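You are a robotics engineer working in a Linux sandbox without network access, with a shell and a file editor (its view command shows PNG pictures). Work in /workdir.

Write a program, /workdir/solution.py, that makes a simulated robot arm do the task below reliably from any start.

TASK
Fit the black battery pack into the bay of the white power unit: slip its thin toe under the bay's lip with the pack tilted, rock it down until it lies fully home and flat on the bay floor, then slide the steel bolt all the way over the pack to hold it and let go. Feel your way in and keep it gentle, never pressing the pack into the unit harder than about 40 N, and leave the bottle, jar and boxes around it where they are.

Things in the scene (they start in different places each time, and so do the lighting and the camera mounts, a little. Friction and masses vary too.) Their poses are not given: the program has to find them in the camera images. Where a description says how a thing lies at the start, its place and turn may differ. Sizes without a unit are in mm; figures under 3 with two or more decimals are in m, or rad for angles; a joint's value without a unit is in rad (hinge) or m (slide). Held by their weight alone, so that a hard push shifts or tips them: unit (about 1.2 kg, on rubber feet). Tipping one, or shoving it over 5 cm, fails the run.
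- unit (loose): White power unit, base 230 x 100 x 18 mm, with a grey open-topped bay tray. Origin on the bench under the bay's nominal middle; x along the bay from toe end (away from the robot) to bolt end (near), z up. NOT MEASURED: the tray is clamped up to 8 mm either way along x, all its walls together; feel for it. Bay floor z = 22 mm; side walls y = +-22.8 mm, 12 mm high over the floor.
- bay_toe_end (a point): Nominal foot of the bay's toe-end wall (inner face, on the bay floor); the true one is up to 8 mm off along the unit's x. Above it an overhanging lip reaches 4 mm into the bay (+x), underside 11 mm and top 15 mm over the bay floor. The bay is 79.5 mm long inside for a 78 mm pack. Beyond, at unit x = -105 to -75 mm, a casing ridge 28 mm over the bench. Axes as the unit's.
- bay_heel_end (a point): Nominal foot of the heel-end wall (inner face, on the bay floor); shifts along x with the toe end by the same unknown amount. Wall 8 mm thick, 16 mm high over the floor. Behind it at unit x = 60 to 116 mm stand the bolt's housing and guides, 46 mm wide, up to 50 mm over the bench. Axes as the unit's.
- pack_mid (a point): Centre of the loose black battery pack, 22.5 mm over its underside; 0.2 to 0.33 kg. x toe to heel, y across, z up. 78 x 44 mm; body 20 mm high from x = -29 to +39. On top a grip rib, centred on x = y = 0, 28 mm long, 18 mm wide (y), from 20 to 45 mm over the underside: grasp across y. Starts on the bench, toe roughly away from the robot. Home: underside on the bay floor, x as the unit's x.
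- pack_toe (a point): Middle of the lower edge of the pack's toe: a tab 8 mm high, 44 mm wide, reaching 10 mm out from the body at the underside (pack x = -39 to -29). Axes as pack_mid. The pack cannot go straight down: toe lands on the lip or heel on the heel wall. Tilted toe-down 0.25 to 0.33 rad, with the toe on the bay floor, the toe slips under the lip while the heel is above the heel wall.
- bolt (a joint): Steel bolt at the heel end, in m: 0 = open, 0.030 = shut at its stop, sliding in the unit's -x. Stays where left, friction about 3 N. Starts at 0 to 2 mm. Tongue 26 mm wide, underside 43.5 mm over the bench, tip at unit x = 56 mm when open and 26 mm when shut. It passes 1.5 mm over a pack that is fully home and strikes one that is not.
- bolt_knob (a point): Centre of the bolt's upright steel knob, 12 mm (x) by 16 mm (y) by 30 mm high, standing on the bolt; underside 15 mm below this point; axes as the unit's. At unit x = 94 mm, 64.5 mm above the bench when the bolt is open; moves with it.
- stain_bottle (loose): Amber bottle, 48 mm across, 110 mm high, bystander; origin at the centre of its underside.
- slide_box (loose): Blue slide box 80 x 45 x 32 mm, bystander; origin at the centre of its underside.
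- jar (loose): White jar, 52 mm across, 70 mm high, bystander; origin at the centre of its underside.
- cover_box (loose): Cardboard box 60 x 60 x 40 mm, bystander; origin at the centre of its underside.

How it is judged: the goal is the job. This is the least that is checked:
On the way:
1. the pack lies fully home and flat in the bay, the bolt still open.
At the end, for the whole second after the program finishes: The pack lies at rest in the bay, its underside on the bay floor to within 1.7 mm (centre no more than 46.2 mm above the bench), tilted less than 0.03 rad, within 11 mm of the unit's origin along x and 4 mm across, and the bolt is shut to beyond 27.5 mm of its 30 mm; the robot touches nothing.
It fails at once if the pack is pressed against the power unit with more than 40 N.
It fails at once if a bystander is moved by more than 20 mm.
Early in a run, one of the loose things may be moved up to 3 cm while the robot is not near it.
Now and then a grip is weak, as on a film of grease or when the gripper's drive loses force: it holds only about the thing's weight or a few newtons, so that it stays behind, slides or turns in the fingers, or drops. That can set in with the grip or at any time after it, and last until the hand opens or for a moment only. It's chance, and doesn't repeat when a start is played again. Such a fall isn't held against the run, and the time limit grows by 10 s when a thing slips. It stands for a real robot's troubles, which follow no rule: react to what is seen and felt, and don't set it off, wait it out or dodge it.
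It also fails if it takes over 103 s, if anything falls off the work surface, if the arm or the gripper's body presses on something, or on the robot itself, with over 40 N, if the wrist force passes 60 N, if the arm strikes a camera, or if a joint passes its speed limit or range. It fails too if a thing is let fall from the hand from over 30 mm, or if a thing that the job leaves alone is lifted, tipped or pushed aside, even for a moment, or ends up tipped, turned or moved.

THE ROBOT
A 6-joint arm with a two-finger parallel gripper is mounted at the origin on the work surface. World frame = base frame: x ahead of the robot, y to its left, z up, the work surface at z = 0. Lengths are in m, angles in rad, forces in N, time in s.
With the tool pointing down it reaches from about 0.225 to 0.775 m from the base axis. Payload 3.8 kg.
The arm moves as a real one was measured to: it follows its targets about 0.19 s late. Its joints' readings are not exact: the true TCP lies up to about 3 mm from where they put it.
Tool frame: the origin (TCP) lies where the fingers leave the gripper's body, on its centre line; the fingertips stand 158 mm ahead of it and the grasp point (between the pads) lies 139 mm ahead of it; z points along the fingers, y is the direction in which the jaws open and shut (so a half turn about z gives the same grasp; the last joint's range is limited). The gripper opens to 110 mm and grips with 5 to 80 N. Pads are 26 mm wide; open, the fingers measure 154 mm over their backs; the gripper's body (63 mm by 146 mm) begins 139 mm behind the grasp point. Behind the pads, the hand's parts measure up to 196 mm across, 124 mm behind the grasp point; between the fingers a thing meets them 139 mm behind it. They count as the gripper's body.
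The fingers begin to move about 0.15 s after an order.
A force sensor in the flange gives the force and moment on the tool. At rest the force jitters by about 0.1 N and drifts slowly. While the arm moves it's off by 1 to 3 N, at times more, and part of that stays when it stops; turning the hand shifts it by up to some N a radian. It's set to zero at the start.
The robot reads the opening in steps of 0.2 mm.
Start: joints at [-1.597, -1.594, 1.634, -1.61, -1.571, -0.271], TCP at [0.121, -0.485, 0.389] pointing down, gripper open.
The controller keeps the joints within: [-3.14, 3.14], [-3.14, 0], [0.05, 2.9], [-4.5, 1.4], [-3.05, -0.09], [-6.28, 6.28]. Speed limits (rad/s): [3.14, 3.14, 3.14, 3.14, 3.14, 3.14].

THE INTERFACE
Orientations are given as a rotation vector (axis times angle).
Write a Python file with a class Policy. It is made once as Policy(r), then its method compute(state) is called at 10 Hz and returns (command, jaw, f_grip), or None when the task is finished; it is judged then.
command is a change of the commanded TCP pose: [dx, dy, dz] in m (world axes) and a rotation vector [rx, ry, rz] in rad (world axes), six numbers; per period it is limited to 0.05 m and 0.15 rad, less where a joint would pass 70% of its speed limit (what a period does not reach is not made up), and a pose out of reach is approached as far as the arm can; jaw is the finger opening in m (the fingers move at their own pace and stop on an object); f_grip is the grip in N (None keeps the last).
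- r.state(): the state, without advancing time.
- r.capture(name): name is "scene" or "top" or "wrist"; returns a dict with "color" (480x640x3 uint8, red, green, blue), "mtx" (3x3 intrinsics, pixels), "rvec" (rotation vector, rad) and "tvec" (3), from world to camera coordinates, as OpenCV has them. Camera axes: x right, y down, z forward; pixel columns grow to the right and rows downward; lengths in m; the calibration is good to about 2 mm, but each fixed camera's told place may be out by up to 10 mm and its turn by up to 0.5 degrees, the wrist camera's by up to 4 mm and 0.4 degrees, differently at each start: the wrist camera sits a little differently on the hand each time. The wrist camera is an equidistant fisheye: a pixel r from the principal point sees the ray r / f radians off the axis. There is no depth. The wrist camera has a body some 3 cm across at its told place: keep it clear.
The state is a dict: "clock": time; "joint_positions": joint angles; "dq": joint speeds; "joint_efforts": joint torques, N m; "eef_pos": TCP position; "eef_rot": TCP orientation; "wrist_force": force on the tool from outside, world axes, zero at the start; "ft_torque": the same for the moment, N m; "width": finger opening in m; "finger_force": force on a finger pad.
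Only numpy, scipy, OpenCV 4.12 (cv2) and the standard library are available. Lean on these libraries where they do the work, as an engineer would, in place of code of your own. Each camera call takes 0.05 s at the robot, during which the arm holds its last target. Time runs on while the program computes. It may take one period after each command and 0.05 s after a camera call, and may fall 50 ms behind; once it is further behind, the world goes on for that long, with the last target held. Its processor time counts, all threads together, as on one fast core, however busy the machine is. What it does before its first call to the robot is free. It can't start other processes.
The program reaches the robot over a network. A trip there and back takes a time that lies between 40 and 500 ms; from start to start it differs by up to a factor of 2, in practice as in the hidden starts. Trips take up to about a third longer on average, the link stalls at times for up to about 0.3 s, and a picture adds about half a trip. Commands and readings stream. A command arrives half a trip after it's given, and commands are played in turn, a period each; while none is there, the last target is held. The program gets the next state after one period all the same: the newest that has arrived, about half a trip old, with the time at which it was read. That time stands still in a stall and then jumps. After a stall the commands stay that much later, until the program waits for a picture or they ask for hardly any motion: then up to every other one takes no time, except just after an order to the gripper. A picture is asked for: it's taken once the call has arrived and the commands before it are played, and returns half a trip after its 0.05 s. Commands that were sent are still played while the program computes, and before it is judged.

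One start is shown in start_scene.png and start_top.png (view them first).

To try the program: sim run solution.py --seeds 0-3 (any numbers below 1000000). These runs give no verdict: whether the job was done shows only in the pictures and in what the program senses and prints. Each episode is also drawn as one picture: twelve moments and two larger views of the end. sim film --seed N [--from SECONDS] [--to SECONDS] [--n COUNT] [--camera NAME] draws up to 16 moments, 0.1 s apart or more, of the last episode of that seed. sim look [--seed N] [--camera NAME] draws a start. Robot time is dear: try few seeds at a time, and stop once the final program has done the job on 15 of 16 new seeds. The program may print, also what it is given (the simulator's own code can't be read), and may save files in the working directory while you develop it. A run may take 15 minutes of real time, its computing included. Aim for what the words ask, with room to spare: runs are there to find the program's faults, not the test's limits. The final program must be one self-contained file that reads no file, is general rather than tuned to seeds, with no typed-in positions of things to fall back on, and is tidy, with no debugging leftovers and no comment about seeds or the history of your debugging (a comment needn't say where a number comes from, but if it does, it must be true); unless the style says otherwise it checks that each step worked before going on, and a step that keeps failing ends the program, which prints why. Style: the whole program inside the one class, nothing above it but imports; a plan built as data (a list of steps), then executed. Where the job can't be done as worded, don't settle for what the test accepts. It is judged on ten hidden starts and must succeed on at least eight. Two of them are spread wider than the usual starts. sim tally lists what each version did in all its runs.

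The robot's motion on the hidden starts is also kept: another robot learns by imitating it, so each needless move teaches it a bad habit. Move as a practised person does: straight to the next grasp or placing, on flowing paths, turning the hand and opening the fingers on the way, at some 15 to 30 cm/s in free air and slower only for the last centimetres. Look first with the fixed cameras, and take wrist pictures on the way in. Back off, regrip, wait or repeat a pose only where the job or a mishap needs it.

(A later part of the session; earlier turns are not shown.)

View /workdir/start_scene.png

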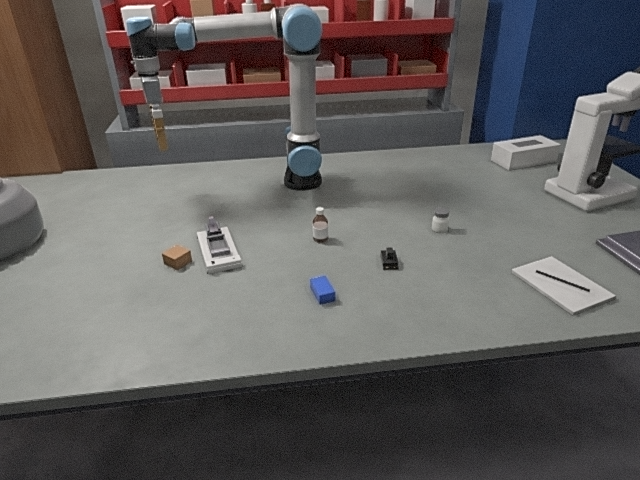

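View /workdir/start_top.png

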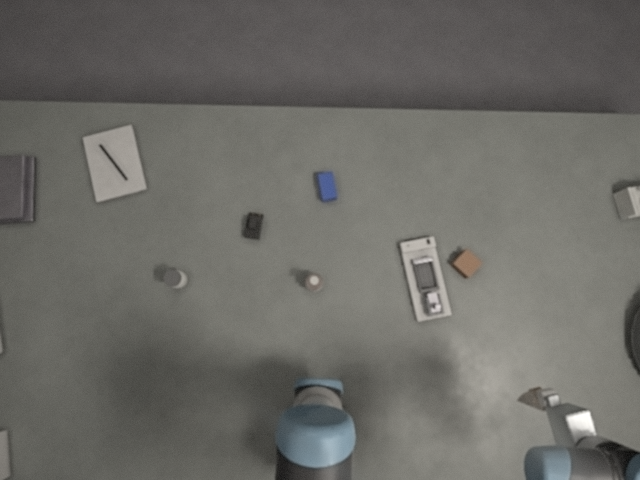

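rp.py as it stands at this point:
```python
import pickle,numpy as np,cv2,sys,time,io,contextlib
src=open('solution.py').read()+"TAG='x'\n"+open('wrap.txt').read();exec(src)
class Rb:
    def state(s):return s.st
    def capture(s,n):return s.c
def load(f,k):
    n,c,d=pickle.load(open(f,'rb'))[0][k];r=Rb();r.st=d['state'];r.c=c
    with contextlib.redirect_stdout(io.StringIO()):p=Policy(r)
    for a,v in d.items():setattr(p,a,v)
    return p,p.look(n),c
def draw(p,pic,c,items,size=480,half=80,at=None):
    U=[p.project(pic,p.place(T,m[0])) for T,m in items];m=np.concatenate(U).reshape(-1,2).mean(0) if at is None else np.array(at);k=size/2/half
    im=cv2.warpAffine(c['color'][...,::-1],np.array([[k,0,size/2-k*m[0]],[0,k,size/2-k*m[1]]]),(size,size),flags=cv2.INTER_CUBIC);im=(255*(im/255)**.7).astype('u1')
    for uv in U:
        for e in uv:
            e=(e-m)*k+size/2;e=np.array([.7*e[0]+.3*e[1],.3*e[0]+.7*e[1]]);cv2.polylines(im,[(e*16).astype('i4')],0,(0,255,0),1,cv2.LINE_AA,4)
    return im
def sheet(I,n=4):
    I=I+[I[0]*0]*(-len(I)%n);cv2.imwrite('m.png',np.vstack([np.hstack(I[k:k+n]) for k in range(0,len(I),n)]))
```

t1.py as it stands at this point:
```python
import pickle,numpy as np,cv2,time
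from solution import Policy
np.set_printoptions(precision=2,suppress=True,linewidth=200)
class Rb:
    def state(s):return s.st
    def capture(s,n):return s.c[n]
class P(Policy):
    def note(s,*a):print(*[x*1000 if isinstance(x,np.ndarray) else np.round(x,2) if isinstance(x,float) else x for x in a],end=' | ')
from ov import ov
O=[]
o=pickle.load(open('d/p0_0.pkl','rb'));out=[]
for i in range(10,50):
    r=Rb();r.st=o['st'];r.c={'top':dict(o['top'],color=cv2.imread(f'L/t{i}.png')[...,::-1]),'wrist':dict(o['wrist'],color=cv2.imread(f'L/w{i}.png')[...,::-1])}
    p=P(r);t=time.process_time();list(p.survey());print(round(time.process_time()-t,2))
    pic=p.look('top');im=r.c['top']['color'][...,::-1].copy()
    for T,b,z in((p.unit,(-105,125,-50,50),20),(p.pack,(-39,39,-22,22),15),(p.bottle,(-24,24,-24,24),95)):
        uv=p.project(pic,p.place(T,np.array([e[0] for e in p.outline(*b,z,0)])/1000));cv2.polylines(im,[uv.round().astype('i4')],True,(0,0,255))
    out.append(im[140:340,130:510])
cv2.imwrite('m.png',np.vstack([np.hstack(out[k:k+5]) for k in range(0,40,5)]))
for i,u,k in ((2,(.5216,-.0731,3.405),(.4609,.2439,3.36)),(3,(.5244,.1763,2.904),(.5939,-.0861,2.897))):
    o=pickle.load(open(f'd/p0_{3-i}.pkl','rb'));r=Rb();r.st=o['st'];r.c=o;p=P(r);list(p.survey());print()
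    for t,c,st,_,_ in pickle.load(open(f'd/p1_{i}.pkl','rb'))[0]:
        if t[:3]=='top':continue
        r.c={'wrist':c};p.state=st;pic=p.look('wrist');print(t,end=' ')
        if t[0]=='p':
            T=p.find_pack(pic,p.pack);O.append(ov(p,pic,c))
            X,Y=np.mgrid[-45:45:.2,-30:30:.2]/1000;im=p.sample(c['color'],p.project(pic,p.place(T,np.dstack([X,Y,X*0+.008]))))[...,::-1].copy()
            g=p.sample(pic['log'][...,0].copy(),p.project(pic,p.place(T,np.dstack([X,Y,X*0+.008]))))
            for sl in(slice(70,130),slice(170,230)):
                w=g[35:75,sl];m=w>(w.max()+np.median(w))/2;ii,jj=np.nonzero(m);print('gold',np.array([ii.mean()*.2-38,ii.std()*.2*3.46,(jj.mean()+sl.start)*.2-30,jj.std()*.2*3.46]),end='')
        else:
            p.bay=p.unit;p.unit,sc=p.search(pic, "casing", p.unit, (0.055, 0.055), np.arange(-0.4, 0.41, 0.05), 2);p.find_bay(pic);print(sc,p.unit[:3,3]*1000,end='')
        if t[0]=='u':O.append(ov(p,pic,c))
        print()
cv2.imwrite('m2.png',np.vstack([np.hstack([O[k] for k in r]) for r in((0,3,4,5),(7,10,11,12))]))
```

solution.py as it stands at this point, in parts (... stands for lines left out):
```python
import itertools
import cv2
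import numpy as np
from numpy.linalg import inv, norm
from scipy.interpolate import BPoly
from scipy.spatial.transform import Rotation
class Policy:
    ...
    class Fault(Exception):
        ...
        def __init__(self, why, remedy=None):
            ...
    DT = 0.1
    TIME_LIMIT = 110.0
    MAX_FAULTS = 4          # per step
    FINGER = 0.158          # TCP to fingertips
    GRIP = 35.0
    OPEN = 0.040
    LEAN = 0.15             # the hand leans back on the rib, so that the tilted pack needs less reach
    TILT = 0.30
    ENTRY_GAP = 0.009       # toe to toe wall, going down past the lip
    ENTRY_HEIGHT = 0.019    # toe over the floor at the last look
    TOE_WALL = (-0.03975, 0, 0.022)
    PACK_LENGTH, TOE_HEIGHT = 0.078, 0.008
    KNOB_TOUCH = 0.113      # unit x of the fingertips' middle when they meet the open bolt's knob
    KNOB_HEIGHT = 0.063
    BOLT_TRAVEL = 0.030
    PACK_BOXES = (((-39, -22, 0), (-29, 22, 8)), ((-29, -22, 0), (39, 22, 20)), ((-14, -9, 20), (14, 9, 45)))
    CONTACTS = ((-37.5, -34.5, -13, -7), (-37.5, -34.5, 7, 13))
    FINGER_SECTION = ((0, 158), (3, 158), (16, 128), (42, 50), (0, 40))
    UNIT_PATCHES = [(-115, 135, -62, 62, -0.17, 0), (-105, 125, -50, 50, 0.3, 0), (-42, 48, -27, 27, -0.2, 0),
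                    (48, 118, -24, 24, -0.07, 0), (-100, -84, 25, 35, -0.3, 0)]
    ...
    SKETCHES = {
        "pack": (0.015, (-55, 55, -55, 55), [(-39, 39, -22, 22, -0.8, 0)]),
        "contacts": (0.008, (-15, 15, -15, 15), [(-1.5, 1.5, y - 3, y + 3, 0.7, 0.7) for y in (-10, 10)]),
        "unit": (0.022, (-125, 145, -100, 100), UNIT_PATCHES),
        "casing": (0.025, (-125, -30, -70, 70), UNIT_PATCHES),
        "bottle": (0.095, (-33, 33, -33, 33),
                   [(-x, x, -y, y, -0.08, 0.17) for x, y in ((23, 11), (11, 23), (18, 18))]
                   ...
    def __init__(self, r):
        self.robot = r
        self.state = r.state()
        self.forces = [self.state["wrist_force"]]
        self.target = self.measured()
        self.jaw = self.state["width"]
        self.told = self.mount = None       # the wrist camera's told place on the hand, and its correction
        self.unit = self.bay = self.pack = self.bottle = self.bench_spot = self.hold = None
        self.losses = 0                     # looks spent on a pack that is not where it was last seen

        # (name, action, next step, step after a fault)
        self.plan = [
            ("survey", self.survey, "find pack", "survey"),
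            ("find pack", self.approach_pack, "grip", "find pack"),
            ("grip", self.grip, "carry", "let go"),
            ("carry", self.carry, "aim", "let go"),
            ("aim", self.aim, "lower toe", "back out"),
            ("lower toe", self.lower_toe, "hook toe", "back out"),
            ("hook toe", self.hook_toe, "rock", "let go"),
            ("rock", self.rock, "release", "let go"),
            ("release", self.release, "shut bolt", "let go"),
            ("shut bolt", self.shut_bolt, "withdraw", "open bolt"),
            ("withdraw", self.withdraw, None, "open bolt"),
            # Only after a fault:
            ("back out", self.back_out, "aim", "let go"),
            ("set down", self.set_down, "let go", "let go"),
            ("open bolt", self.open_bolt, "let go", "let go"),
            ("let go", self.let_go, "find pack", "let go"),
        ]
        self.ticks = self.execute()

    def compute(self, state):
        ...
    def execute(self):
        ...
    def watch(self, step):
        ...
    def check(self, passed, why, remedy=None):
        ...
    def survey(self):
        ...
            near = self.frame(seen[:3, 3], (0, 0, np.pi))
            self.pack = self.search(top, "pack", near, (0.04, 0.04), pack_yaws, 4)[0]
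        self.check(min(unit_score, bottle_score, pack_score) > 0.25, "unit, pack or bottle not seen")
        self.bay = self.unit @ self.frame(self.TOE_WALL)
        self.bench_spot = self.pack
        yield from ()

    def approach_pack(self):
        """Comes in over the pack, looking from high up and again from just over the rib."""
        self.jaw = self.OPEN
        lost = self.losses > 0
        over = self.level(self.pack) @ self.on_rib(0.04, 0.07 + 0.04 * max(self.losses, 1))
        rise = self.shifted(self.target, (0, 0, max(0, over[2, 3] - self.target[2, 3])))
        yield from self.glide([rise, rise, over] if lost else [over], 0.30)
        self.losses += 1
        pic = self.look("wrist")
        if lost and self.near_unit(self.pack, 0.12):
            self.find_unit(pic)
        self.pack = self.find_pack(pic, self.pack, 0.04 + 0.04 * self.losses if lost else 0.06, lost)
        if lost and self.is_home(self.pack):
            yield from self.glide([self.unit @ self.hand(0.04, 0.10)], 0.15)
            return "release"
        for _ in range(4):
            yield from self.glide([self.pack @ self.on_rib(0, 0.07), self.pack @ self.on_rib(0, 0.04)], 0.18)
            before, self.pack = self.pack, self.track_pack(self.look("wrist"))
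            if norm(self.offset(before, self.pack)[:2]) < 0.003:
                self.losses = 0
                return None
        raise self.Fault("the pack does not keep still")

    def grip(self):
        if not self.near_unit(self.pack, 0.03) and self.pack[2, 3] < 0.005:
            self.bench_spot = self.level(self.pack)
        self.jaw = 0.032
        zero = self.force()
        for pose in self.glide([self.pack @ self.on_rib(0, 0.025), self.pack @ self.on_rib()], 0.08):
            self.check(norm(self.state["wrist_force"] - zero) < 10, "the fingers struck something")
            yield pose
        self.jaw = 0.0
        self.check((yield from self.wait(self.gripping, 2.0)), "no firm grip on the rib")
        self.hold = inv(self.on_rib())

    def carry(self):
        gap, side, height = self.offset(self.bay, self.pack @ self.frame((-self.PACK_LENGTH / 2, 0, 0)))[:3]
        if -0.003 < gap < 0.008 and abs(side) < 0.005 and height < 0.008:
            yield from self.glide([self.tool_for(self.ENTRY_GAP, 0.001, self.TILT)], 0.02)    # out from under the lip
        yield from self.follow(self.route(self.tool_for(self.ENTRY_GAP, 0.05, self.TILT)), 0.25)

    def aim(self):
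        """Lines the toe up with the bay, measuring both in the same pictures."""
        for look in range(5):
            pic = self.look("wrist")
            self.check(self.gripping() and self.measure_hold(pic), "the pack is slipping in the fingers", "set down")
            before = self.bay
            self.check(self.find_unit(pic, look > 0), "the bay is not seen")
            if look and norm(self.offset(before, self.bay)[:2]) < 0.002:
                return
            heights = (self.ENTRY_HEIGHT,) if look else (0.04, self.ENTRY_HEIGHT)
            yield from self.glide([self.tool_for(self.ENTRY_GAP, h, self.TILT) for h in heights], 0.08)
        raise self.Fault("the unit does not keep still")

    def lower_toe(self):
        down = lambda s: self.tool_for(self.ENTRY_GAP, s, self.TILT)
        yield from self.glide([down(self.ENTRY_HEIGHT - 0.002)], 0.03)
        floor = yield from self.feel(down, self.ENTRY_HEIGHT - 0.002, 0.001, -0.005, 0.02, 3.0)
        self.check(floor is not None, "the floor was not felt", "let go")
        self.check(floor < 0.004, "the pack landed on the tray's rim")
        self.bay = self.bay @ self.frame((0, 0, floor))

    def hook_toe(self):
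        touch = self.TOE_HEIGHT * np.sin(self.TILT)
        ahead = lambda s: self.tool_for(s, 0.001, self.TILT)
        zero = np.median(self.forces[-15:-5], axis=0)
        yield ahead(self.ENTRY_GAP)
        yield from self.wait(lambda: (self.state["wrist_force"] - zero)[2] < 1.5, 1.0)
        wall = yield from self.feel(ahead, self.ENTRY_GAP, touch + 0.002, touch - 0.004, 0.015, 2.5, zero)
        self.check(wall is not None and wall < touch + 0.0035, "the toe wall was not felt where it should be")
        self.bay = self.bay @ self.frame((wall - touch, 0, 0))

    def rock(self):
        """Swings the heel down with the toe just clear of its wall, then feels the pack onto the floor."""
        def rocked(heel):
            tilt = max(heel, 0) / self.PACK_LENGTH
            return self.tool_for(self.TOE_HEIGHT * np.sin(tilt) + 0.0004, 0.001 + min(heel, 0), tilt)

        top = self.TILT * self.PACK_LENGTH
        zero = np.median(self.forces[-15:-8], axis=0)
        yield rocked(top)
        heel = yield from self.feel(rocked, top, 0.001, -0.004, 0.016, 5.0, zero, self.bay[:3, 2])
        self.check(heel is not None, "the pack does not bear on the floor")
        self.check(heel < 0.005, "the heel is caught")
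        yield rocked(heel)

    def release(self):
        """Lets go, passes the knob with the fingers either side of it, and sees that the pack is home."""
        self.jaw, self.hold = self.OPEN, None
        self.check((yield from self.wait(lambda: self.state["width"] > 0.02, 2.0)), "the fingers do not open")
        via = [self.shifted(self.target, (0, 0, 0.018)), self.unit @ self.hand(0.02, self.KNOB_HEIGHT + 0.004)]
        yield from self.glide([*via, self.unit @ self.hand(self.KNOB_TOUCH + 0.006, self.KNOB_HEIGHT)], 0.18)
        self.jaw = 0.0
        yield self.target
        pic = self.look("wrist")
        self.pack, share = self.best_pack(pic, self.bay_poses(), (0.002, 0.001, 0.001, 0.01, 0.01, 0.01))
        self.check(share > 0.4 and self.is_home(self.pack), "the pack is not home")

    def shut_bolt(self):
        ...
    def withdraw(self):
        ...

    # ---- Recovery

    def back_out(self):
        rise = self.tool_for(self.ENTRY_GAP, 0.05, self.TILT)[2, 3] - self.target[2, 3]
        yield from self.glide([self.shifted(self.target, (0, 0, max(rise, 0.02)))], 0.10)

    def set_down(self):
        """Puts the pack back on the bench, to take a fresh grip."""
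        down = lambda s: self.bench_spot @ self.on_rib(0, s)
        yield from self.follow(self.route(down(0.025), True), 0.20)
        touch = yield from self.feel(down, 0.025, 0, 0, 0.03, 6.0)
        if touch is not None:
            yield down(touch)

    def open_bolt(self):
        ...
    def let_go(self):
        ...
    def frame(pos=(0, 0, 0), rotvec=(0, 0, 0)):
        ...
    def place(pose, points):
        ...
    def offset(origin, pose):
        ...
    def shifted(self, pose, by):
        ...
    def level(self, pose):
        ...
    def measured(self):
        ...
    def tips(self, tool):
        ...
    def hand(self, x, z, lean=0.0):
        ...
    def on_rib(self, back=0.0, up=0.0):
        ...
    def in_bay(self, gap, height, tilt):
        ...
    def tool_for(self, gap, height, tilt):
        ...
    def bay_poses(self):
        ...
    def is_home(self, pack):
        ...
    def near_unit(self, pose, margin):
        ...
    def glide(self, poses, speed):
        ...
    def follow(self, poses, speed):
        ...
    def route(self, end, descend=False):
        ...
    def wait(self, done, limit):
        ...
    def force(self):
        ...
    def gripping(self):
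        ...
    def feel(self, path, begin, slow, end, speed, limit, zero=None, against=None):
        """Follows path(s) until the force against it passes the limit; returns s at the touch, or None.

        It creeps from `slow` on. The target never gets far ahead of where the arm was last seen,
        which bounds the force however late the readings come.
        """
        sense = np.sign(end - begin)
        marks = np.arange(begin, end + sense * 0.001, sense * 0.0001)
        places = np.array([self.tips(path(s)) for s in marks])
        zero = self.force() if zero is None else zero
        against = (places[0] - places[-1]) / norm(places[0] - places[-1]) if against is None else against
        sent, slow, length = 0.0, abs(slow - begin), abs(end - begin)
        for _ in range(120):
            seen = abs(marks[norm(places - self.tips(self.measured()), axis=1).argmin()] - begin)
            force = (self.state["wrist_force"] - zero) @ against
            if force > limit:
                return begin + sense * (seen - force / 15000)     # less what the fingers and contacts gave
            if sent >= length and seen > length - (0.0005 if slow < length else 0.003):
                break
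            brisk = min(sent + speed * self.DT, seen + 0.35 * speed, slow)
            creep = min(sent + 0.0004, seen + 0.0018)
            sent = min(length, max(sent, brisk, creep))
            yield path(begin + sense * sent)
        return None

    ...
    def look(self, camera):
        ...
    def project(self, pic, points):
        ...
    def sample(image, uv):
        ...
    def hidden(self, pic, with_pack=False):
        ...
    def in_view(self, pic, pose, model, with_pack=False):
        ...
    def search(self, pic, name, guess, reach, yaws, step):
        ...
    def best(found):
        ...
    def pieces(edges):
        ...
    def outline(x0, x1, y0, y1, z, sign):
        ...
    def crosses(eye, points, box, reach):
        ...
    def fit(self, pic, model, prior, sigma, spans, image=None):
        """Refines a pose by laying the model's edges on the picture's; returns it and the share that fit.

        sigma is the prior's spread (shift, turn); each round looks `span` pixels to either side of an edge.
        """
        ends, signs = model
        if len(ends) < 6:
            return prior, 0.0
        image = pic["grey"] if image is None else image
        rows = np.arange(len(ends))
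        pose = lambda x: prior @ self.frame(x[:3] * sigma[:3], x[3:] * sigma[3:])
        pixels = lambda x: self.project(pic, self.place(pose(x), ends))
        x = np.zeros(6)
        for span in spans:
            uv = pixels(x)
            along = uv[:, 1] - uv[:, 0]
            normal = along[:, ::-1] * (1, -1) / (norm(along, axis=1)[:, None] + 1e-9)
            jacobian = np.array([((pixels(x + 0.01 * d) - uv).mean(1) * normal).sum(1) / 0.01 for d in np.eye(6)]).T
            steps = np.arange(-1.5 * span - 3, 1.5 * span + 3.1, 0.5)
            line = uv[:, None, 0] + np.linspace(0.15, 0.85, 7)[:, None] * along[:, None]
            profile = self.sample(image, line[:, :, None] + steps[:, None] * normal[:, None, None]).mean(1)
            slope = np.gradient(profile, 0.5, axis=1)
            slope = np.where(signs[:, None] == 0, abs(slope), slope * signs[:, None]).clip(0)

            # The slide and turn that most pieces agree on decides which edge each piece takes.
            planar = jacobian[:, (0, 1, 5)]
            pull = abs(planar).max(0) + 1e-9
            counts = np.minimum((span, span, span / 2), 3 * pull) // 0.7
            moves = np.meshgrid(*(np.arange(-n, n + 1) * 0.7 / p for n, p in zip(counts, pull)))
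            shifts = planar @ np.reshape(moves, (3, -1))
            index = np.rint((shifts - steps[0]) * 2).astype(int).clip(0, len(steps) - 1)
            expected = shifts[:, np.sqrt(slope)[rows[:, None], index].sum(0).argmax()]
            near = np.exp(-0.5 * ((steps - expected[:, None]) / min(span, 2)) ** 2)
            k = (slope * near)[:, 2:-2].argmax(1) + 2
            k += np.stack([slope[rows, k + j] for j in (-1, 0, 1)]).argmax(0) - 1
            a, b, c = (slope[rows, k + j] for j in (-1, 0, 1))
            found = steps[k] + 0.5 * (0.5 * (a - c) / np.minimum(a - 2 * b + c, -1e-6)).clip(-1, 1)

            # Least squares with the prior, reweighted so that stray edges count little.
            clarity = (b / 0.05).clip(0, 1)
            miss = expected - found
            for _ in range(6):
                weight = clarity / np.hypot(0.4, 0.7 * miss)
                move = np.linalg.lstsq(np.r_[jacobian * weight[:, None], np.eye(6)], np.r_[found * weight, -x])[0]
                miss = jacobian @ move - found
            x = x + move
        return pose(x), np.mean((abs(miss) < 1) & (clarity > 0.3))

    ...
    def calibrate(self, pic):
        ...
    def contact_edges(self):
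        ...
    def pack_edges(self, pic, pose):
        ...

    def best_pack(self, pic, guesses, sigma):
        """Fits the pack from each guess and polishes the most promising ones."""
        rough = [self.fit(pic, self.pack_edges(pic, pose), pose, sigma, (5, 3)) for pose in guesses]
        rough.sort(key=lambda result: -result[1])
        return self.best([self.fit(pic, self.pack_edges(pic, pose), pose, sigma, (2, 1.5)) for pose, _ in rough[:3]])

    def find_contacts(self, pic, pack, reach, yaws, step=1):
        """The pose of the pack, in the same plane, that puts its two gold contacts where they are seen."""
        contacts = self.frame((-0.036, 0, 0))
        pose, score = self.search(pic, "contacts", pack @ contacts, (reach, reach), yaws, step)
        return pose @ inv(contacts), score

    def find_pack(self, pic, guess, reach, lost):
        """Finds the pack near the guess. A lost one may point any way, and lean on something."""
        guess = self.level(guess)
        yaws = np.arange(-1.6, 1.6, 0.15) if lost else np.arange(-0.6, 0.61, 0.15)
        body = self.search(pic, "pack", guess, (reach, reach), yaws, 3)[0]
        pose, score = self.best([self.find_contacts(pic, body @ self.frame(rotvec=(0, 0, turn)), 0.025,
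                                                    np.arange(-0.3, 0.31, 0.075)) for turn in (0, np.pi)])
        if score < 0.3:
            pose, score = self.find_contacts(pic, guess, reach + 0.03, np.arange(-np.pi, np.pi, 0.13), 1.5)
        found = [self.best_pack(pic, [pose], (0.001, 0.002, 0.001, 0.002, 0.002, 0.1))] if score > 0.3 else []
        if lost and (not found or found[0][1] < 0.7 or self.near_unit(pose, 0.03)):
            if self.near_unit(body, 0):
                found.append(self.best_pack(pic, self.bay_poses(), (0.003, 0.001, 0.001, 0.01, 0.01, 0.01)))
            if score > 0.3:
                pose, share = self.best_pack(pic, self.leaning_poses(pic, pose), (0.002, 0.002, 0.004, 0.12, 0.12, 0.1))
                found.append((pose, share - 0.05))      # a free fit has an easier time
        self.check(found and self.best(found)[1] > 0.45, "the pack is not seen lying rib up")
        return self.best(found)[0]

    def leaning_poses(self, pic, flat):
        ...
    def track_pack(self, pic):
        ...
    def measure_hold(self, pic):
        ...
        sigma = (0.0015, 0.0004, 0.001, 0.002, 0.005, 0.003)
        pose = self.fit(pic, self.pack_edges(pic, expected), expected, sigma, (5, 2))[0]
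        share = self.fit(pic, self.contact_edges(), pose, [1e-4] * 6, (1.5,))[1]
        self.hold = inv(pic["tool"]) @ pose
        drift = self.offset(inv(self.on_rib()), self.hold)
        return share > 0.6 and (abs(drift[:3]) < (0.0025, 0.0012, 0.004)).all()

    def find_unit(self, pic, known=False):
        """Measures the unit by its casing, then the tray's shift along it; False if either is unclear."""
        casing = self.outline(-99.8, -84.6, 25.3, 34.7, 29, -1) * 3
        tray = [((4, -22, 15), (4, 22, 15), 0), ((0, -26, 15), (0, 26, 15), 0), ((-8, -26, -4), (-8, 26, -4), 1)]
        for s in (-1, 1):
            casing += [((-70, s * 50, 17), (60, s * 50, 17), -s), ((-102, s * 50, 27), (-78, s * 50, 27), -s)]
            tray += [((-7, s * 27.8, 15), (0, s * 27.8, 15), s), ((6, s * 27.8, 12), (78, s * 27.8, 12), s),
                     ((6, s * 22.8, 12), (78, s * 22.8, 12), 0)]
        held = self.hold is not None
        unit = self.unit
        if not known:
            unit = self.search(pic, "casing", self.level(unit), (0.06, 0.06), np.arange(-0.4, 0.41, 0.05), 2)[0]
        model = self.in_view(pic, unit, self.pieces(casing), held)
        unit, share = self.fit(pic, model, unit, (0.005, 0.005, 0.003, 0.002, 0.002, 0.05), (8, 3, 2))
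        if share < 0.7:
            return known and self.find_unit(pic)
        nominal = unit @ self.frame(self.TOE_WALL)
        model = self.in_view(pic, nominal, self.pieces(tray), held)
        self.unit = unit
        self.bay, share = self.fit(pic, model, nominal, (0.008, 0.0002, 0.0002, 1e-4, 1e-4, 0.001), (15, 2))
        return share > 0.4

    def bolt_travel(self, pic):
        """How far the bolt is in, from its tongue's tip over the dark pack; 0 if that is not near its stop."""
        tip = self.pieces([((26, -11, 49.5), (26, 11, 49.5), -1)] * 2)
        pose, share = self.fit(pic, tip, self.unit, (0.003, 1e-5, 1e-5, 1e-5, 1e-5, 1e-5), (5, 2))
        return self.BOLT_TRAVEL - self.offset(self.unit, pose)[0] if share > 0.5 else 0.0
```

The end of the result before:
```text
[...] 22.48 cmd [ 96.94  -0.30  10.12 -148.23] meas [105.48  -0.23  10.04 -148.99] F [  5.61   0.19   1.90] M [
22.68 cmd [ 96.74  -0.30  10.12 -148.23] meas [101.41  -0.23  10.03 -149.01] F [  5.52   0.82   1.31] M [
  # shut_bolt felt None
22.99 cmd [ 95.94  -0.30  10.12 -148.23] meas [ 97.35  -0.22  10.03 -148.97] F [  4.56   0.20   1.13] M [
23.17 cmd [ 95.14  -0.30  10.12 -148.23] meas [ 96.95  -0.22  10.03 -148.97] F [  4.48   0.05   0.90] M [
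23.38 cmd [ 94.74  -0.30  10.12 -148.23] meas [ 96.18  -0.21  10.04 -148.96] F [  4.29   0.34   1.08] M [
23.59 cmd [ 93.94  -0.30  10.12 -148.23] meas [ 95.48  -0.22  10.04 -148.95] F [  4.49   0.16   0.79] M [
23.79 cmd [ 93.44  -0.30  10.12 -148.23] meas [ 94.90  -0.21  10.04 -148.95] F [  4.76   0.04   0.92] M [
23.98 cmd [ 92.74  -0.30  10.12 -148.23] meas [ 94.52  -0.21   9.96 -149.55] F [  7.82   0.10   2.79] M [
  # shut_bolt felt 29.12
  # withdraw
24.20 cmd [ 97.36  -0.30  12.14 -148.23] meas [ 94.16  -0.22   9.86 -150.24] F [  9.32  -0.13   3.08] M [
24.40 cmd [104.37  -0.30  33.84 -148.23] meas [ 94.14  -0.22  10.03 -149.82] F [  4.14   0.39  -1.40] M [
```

```bash
cd /workdir; python3 - <<'E'
s=open('solution.py').read()
def rep(a,b,n=1):
    global s
    assert s.count(a)>=1,a
    s=s.replace(a,b)
# scoring
rep('''returns it and the share that fit.

        sigma''','''returns it and a score up to 1.

        sigma''')
rep("return pose(x), np.mean((abs(miss) < 1) & (clarity > 0.3))","return pose(x), np.mean(clarity * np.exp(-miss ** 2))")
rep("np.sqrt(slope)[rows[:, None], index]","np.tanh(slope / 0.08)[rows[:, None], index]")
rep("clarity = (b / 0.05).clip(0, 1)","clarity = np.tanh(b / 0.05)")
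# tray
a=s.index("    def find_unit");b=s.index("    def bolt_travel")
s=s[:a]+'''    def find_unit(self, pic, known=False):
        """Measures the unit by its casing; False if that is unclear. The bay goes with it."""
        edges = self.outline(-99.8, -84.6, 25.3, 34.7, 29, -1) * 3
        for s in (-1, 1):
            edges += [((-70, s * 50, 17), (60, s * 50, 17), -s), ((-102, s * 50, 27), (-78, s * 50, 27), -s)]
        unit = self.unit
        if not known:
            unit = self.search(pic, "casing", self.level(unit), (0.06, 0.06), np.arange(-0.4, 0.41, 0.05), 2)[0]
        model = self.in_view(pic, unit, self.pieces(edges), self.hold is not None)
        unit, score = self.fit(pic, model, unit, (0.005, 0.005, 0.003, 0.002, 0.002, 0.05), (8, 3, 2))
        if score < 0.6:
            return known and self.find_unit(pic)
        self.unit, self.bay = unit, unit @ inv(self.unit) @ self.bay
        return True

    def find_bay(self, pic):
        """Measures how far along the unit the tray is clamped, by its lip and toe wall; False if unclear."""
        edges = [((4, -21, 15), (4, 21, 15), 1), ((0, -26, 15), (0, 26, 15), 0), ((-8, -26, 15), (-8, 26, 15), 0),
                 ((-8, -26, -4), (-8, 26, -4), 1)]
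        for s in (-1, 1):
            edges += [((4, s * 23.5, 15), (4, s * 27.5, 15), 0)] * 2
        found = []
        for shift in np.arange(-0.008, 0.0081, 0.002):
            bay = self.unit @ self.frame(self.TOE_WALL) @ self.frame((shift, 0, 0))
            model = self.in_view(pic, bay, self.pieces(edges), self.hold is not None)
            bay, score = self.fit(pic, model, bay, (0.0007, *[1e-5] * 5), (2,))
            found.append((bay, score * len(model[0]) / len(self.pieces(edges)[0])))
        self.bay, score = self.best(found)
        return score > 0.3

'''+s[b:]
rep('''self.check(self.find_unit(pic, look > 0), "the bay is not seen")
''','''self.check(self.find_unit(pic, look > 0), "the unit is not seen")
            self.check(self.find_bay(pic) or not look, "the bay is not seen")
''')
rep('''        if lost and self.near_unit(self.pack, 0.12):
            self.find_unit(pic)
''','''        if lost and self.near_unit(self.pack, 0.12) and self.find_unit(pic) and self.free_force is None:
            self.find_bay(pic)
''')
rep("        self.losses = 0                     #","        self.free_force = None              # the wrist force with the pack hanging free over the bay\n        self.losses = 0                     #")
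# in-bay hypotheses
rep('''        self.pack, share = self.best_pack(pic, self.bay_poses(), (0.002, 0.001, 0.001, 0.01, 0.01, 0.01))
        self.check(share > 0.4 and''','''        self.pack, score = self.pack_in_bay(pic)
        self.check(score > 0.3 and''')
rep("found.append(self.best_pack(pic, self.bay_poses(), (0.003, 0.001, 0.001, 0.01, 0.01, 0.01)))","found.append(self.pack_in_bay(pic))")
rep('''    def find_contacts(''','''    def pack_in_bay(self, pic):
        """The likeliest of the ways the pack can rest in the bay."""
        sigma = (0.001, 0.0005, 0.0003, 0.001, 0.001, 0.003)
        return self.best([self.fit(pic, self.pack_edges(pic, pose), pose, sigma, (4, 2)) for pose in self.bay_poses()])

    def find_contacts(''')
# touch
rep('''        floor = yield from self.feel(down, self.ENTRY_HEIGHT - 0.002, 0.001, -0.005, 0.02, 3.0)''','''        self.free_force = self.force()
        floor = yield from self.feel(down, self.ENTRY_HEIGHT - 0.002, 0.001, -0.005, 0.02, 3.0)''')
rep('''        zero = np.median(self.forces[-15:-5], axis=0)
        yield ahead(self.ENTRY_GAP)
        yield from self.wait(lambda: (self.state["wrist_force"] - zero)[2] < 1.5, 1.0)
        wall = yield from self.feel(ahead, self.ENTRY_GAP, touch + 0.002, touch - 0.004, 0.015, 2.5, zero)''','''        yield ahead(self.ENTRY_GAP)
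        yield from self.wait(lambda: (self.state["wrist_force"] - self.free_force)[2] < 2, 1.0)
        wall = yield from self.feel(ahead, self.ENTRY_GAP, touch + 0.0015, touch - 0.004, 0.015, 2.5, self.free_force)''')
rep('''        zero = np.median(self.forces[-15:-8], axis=0)
''','')
rep("0.016, 5.0, zero, self.bay[:3, 2])","0.016, 4.5, self.free_force, self.bay[:3, 2])")
rep("seen + 0.0018","seen + 0.0016")
a=s.index("    def carry");b=s.index("    def aim")
s=s[:a]+'''    def carry(self):
        if self.near_unit(self.pack, 0) and self.pack[2, 3] > 0.01:
            yield from self.lift_off_unit()
        yield from self.follow(self.route(self.tool_for(self.ENTRY_GAP, 0.05, self.TILT)), 0.25)

'''+s[b:]
rep('''    def set_down(self):''','''    def lift_off_unit(self):
        """Draws the toe out from under the lip if it is there, and lifts by feel so as not to take the unit along."""
        gap, side, height, _, pitch, _ = self.offset(self.bay, self.pack @ self.frame((-self.PACK_LENGTH / 2, 0, 0)))
        if -0.003 < gap < self.ENTRY_GAP and abs(side) < 0.004 and height < 0.008:
            if pitch > -0.2:
                yield from self.glide([self.tool_for(0.003, 0.001, self.TILT)], 0.02)
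            yield from self.glide([self.tool_for(self.ENTRY_GAP, 0.001, self.TILT)], 0.02)
        start = self.target
        snag = yield from self.feel(lambda s: self.shifted(start, (0, 0, s)), 0, 0.02, 0.02, 0.02, 7.0, self.empty_force)
        self.check(snag is None, "the pack is snagged on the unit")

    def set_down(self):''')
rep('''        zero = self.force()
        for pose''','''        self.empty_force = self.force()
        for pose''')
rep('''norm(self.state["wrist_force"] - zero) < 10''','''norm(self.state["wrist_force"] - self.empty_force) < 10''')
rep("        self.free_force = None   ","        self.empty_force = None             # the wrist force just before the grip\n        self.free_force = None   ")
rep('''down(0.025), True), 0.20)
        touch = yield from self.feel(down, 0.025, 0, 0, 0.03, 6.0)''','''down(0.025), True), 0.20)
        yield from self.wait(lambda: norm((self.measured() - self.target)[:3, 3]) < 0.002, 1.0)
        touch = yield from self.feel(down, 0.025, 0.001, 0, 0.013, 4.0)''')
s=s.replace("share","score")
open('solution.py','w').write(s)
w=open('wrap.txt').read()
w=w.replace("""    def find_unit(s,pic,k=False): b=s.bay;o=super().find_unit(pic,k);s.note('bay',s.offset(b,s.bay),'tray %.1f'%(s.offset(s.unit,s.bay)[0]*1000+39.75),s.pop());return o
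""","""    def find_unit(s,pic,k=False): b=s.unit;o=super().find_unit(pic,k);s.note('unit',s.offset(b,s.unit),s.pop());return o
    def find_bay(s,pic): s.pop();o=super().find_bay(pic);s.note('tray %.1f'%(s.offset(s.unit,s.bay)[0]*1000+39.75),s.pop(9));return o
    def pack_in_bay(s,pic): o=super().pack_in_bay(pic);s.note('inbay',s.pop());return o
""").replace("def pop(s): x=' '.join(s.sh[-5:])","def pop(s,n=5): x=' '.join(s.sh[-n:])").replace("len(s.log)%300==0","(len(s.log)%30==0 and s.bad)").replace("s.sh=[]\n        super","s.sh=[];s.bad=False\n        super").replace("if not ok: s.note(","if not ok: s.bad=True;s.note(")
open('wrap.txt','w').write(w)
E
cat > t6.py <<'E'
from rp import *
import glob
for f in sorted(sum([glob.glob(a) for a in sys.argv[2:]],[])):
    print(f)
    for k,(n,c,d) in enumerate(pickle.load(open(f,'rb'))[0]):
        if n!='wrist' or k==0 or d['step'] not in sys.argv[1].split(','):continue
        p,pic,c=load(f,k);print(k,d['step'])
        try:
            if d['step']=='aim':p.measure_hold(pic);p.find_unit(pic);p.find_bay(pic)
            if d['step']=='release':p.pack_in_bay(pic)
            if d['step']=='withdraw':p.find_unit(pic,True);p.bolt_travel(pic);p.pack_in_bay(pic)
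            if d['step']=='approach_pack':
                if p.offset(p.pack,pic['tool'])[2]<.25:p.track_pack(pic)
                else:
                    lost=p.losses>0
                    if lost and p.near_unit(p.pack,.12):p.find_unit(pic)
                    p.find_pack(pic,p.pack,.12 if lost else .06,lost)
        except p.Fault as e:print('FAULT',e)
E
python3 t6.py aim,release,withdraw,approach_pack 'd/c_*' | grep -v '^[0-9]* [a-z_]*$'; python3 t1.py 2>&1 | head -0
cat > t7.py <<'E'
from rp import *
o=pickle.load(open('d/p0_0.pkl','rb'));S=[]
for i in range(10,50):
    r=Rb();r.st=o['st'];r.c=dict(o['wrist'],color=cv2.imread(f'L/w{i}.png')[...,::-1])
    with contextlib.redirect_stdout(io.StringIO()):p=Policy(r)
    p.calibrate(p.look('wrist'));S.append(p.pop())
print(sorted(S))
E
python3 t7.py
```

```text
d/c_21048092.pkl
4.8 pack [-22.47   7.71   0.56   1.23  -1.98  33.07] pack:0.79 cont:0.53 cont:0.07 0.70 0.73
6.2 track [ 0.03  0.26  1.2  -1.98 -0.67  2.98] cont:0.68 0.79 0.79
10.1 hold [-0.05  0.23 -1.3   0.05 -1.34 -0.77] 0.74 0.87
10.1 unit [-2.2  -2.73  1.64 -0.24  0.29 28.79] casi:0.74 0.96
10.1 tray 6.2 0.21 0.32 0.30 0.36 0.36 0.39 0.68 0.76 0.76
11.2 hold [-0.12  0.13 -0.8   0.26  4.34 -1.57] 0.72 0.85
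11.2 unit [ 0.16 -0.05 -0.1  -0.31 -0.02  1.31] casi:0.77 0.96
11.2 tray 6.1 0.22 0.31 0.33 0.39 0.50 0.47 0.59 0.62 0.57
19.6 inbay 0.61 0.43 0.37 0.38 0.44
21.3 track [ 0.82 -0.21 -1.52 -0.01  1.49  5.77] cont:0.17 0.55 0.55
22.8 track [-0.66 -0.08 -1.04 -0.55 -1.   -7.99] cont:0.17 0.53 0.54
25.3 hold [ 1.47 -0.05 -2.99  0.15 -2.33 -1.95] 0.74 0.92
25.3 unit [ 0.76  0.23  2.52 -0.23  1.29 -3.38] casi:0.76 0.95
25.3 tray 6.3 0.31 0.32 0.31 0.36 0.37 0.47 0.61 0.68 0.68
26.2 hold [ 1.45 -0.16 -4.31  0.21 -5.48 -3.98] 0.80 0.90
26.2 unit [-0.12 -0.01 -2.57  0.17 -1.17  0.62] casi:0.76 0.97
26.2 tray 6.1 0.28 0.34 0.37 0.35 0.37 0.32 0.49 0.62 0.60
31.6 pack [-0.77 -0.19 -0.11 -0.08  2.25  2.29] pack:0.80 cont:0.57 cont:0.03 0.71 0.72
33.0 track [-0.18  0.17  0.84  1.36 -1.35  2.28] cont:0.64 0.77 0.81
36.9 hold [ 0.01  0.15 -0.89 -0.07  0.88 -0.85] 0.76 0.84
36.9 unit [ 0.03  0.02 -2.58  0.18 -0.96 -0.67] casi:0.75 0.97
36.9 tray 6.0 0.33 0.40 0.35 0.39 0.39 0.48 0.73 0.76 0.76
37.8 hold [-0.14  0.06 -0.65 -0.06  1.83 -0.35] 0.77 0.85
37.8 unit [-0.28  0.01  0.06 -0.14  0.08  0.89] casi:0.77 0.95
37.8 tray 6.1 0.28 0.30 0.33 0.34 0.33 0.42 0.38 0.69 0.63
46.6 inbay 0.60 0.47 0.36 0.38 0.42
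50.1 unit [ 0.26 -0.37 -0.64 -0.42 -0.02 -0.27] 0.98
50.1 travel 30.57 1.00
50.1 inbay 0.57 0.54 0.53 0.38 0.48
d/c_21048396.pkl
4.2 pack [ -5.17   9.26   1.02   0.1    0.78 -70.31] pack:0.72 cont:0.56 cont:0.08 0.78 0.79
5.4 track [12.97 16.26 -0.67 -0.86  1.76 -4.61] cont:0.66 0.80 0.78
6.4 track [ 0.1  -0.31  0.24  0.19  1.71  0.48] cont:0.68 0.75 0.76
9.8 hold [ 0.02  0.02 -1.76  0.07 -2.09  0.34] 0.80 0.91
9.8 unit [ -2.09  14.46   1.73  -0.4    0.16 -31.61] casi:0.63 0.94
9.8 tray -7.7 0.72 0.76 0.34 0.33 0.32 0.32 0.24 0.23 0.32
10.8 hold [-0.1   0.02 -1.61 -0.09 -2.03  1.67] 0.71 0.91
10.8 unit [-0.1   0.15 -0.25  0.11  0.1   1.41] casi:0.66 0.94
10.8 tray -7.6 0.59 0.62 0.28 0.29 0.22 0.31 0.21 0.31 0.32
19.8 inbay 0.65 0.51 0.34 0.28 0.41
23.8 unit [-0.21 -0.65 -0.55 -0.3  -0.49 -0.58] 0.96
23.8 travel 30.20 1.00
23.8 inbay 0.56 0.44 0.40 0.30 0.45
d/c_21048425.pkl
4.1 pack [ 2.87 -9.97  1.    2.63 -2.74 44.75] pack:0.83 cont:0.62 cont:0.06 0.79 0.80
5.4 track [18.41  8.52 -1.8  -1.65 -0.5   6.26] cont:0.76 0.77 0.78
6.5 track [-0.08 -0.25  0.24  1.97 -0.33  1.88] cont:0.73 0.79 0.82
9.6 hold [-0.12 -0.34 -0.45  0.14  1.41  0.23] 0.71 0.94
9.6 unit [ 6.33 -8.87  0.51 -0.15 -0.44 52.26] casi:0.62 0.97
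9.6 tray -6.4 0.69 0.67 0.68 0.28 0.28 0.16 0.26 0.31 0.47
10.7 hold [-0.15 -0.28 -0.4   0.01  1.26  1.03] 0.70 0.95
10.7 unit [ 0.01 -0.26 -0.57 -0.36  0.35 -0.54] casi:0.60 0.96
10.7 tray -6.4 0.68 0.69 0.66 0.25 0.29 0.21 0.27 0.29 0.37
11.5 hold [-0.18 -0.28 -0.53 -0.1   1.32  1.44] 0.72 0.95
11.5 unit [-0.1  -0.01  0.05  0.02  0.56 -0.68] casi:0.60 0.97
11.5 tray -6.2 0.55 0.68 0.64 0.05 0.16 0.20 0.39 0.40 0.49
21.0 inbay 0.70 0.34 0.39 0.33 0.31
25.1 unit [-0.27 -0.59 -0.65 -0.38 -0.29  0.09] 0.96
25.1 travel 30.42 1.00
25.1 inbay 0.65 0.50 0.36 0.28 0.45
['0.79', '0.80', '0.83', '0.84', '0.84', '0.85', '0.85', '0.85', '0.86', '0.86', '0.86', '0.87', '0.87', '0.87', '0.88', '0.88', '0.89', '0.89', '0.90', '0.90', '0.90', '0.91', '0.91', '0.91', '0.92', '0.92', '0.92', '0.92', '0.93', '0.93', '0.93', '0.94', '0.94', '0.94', '0.96', '0.96', '0.96', '0.96', '0.96', '0.97']
```

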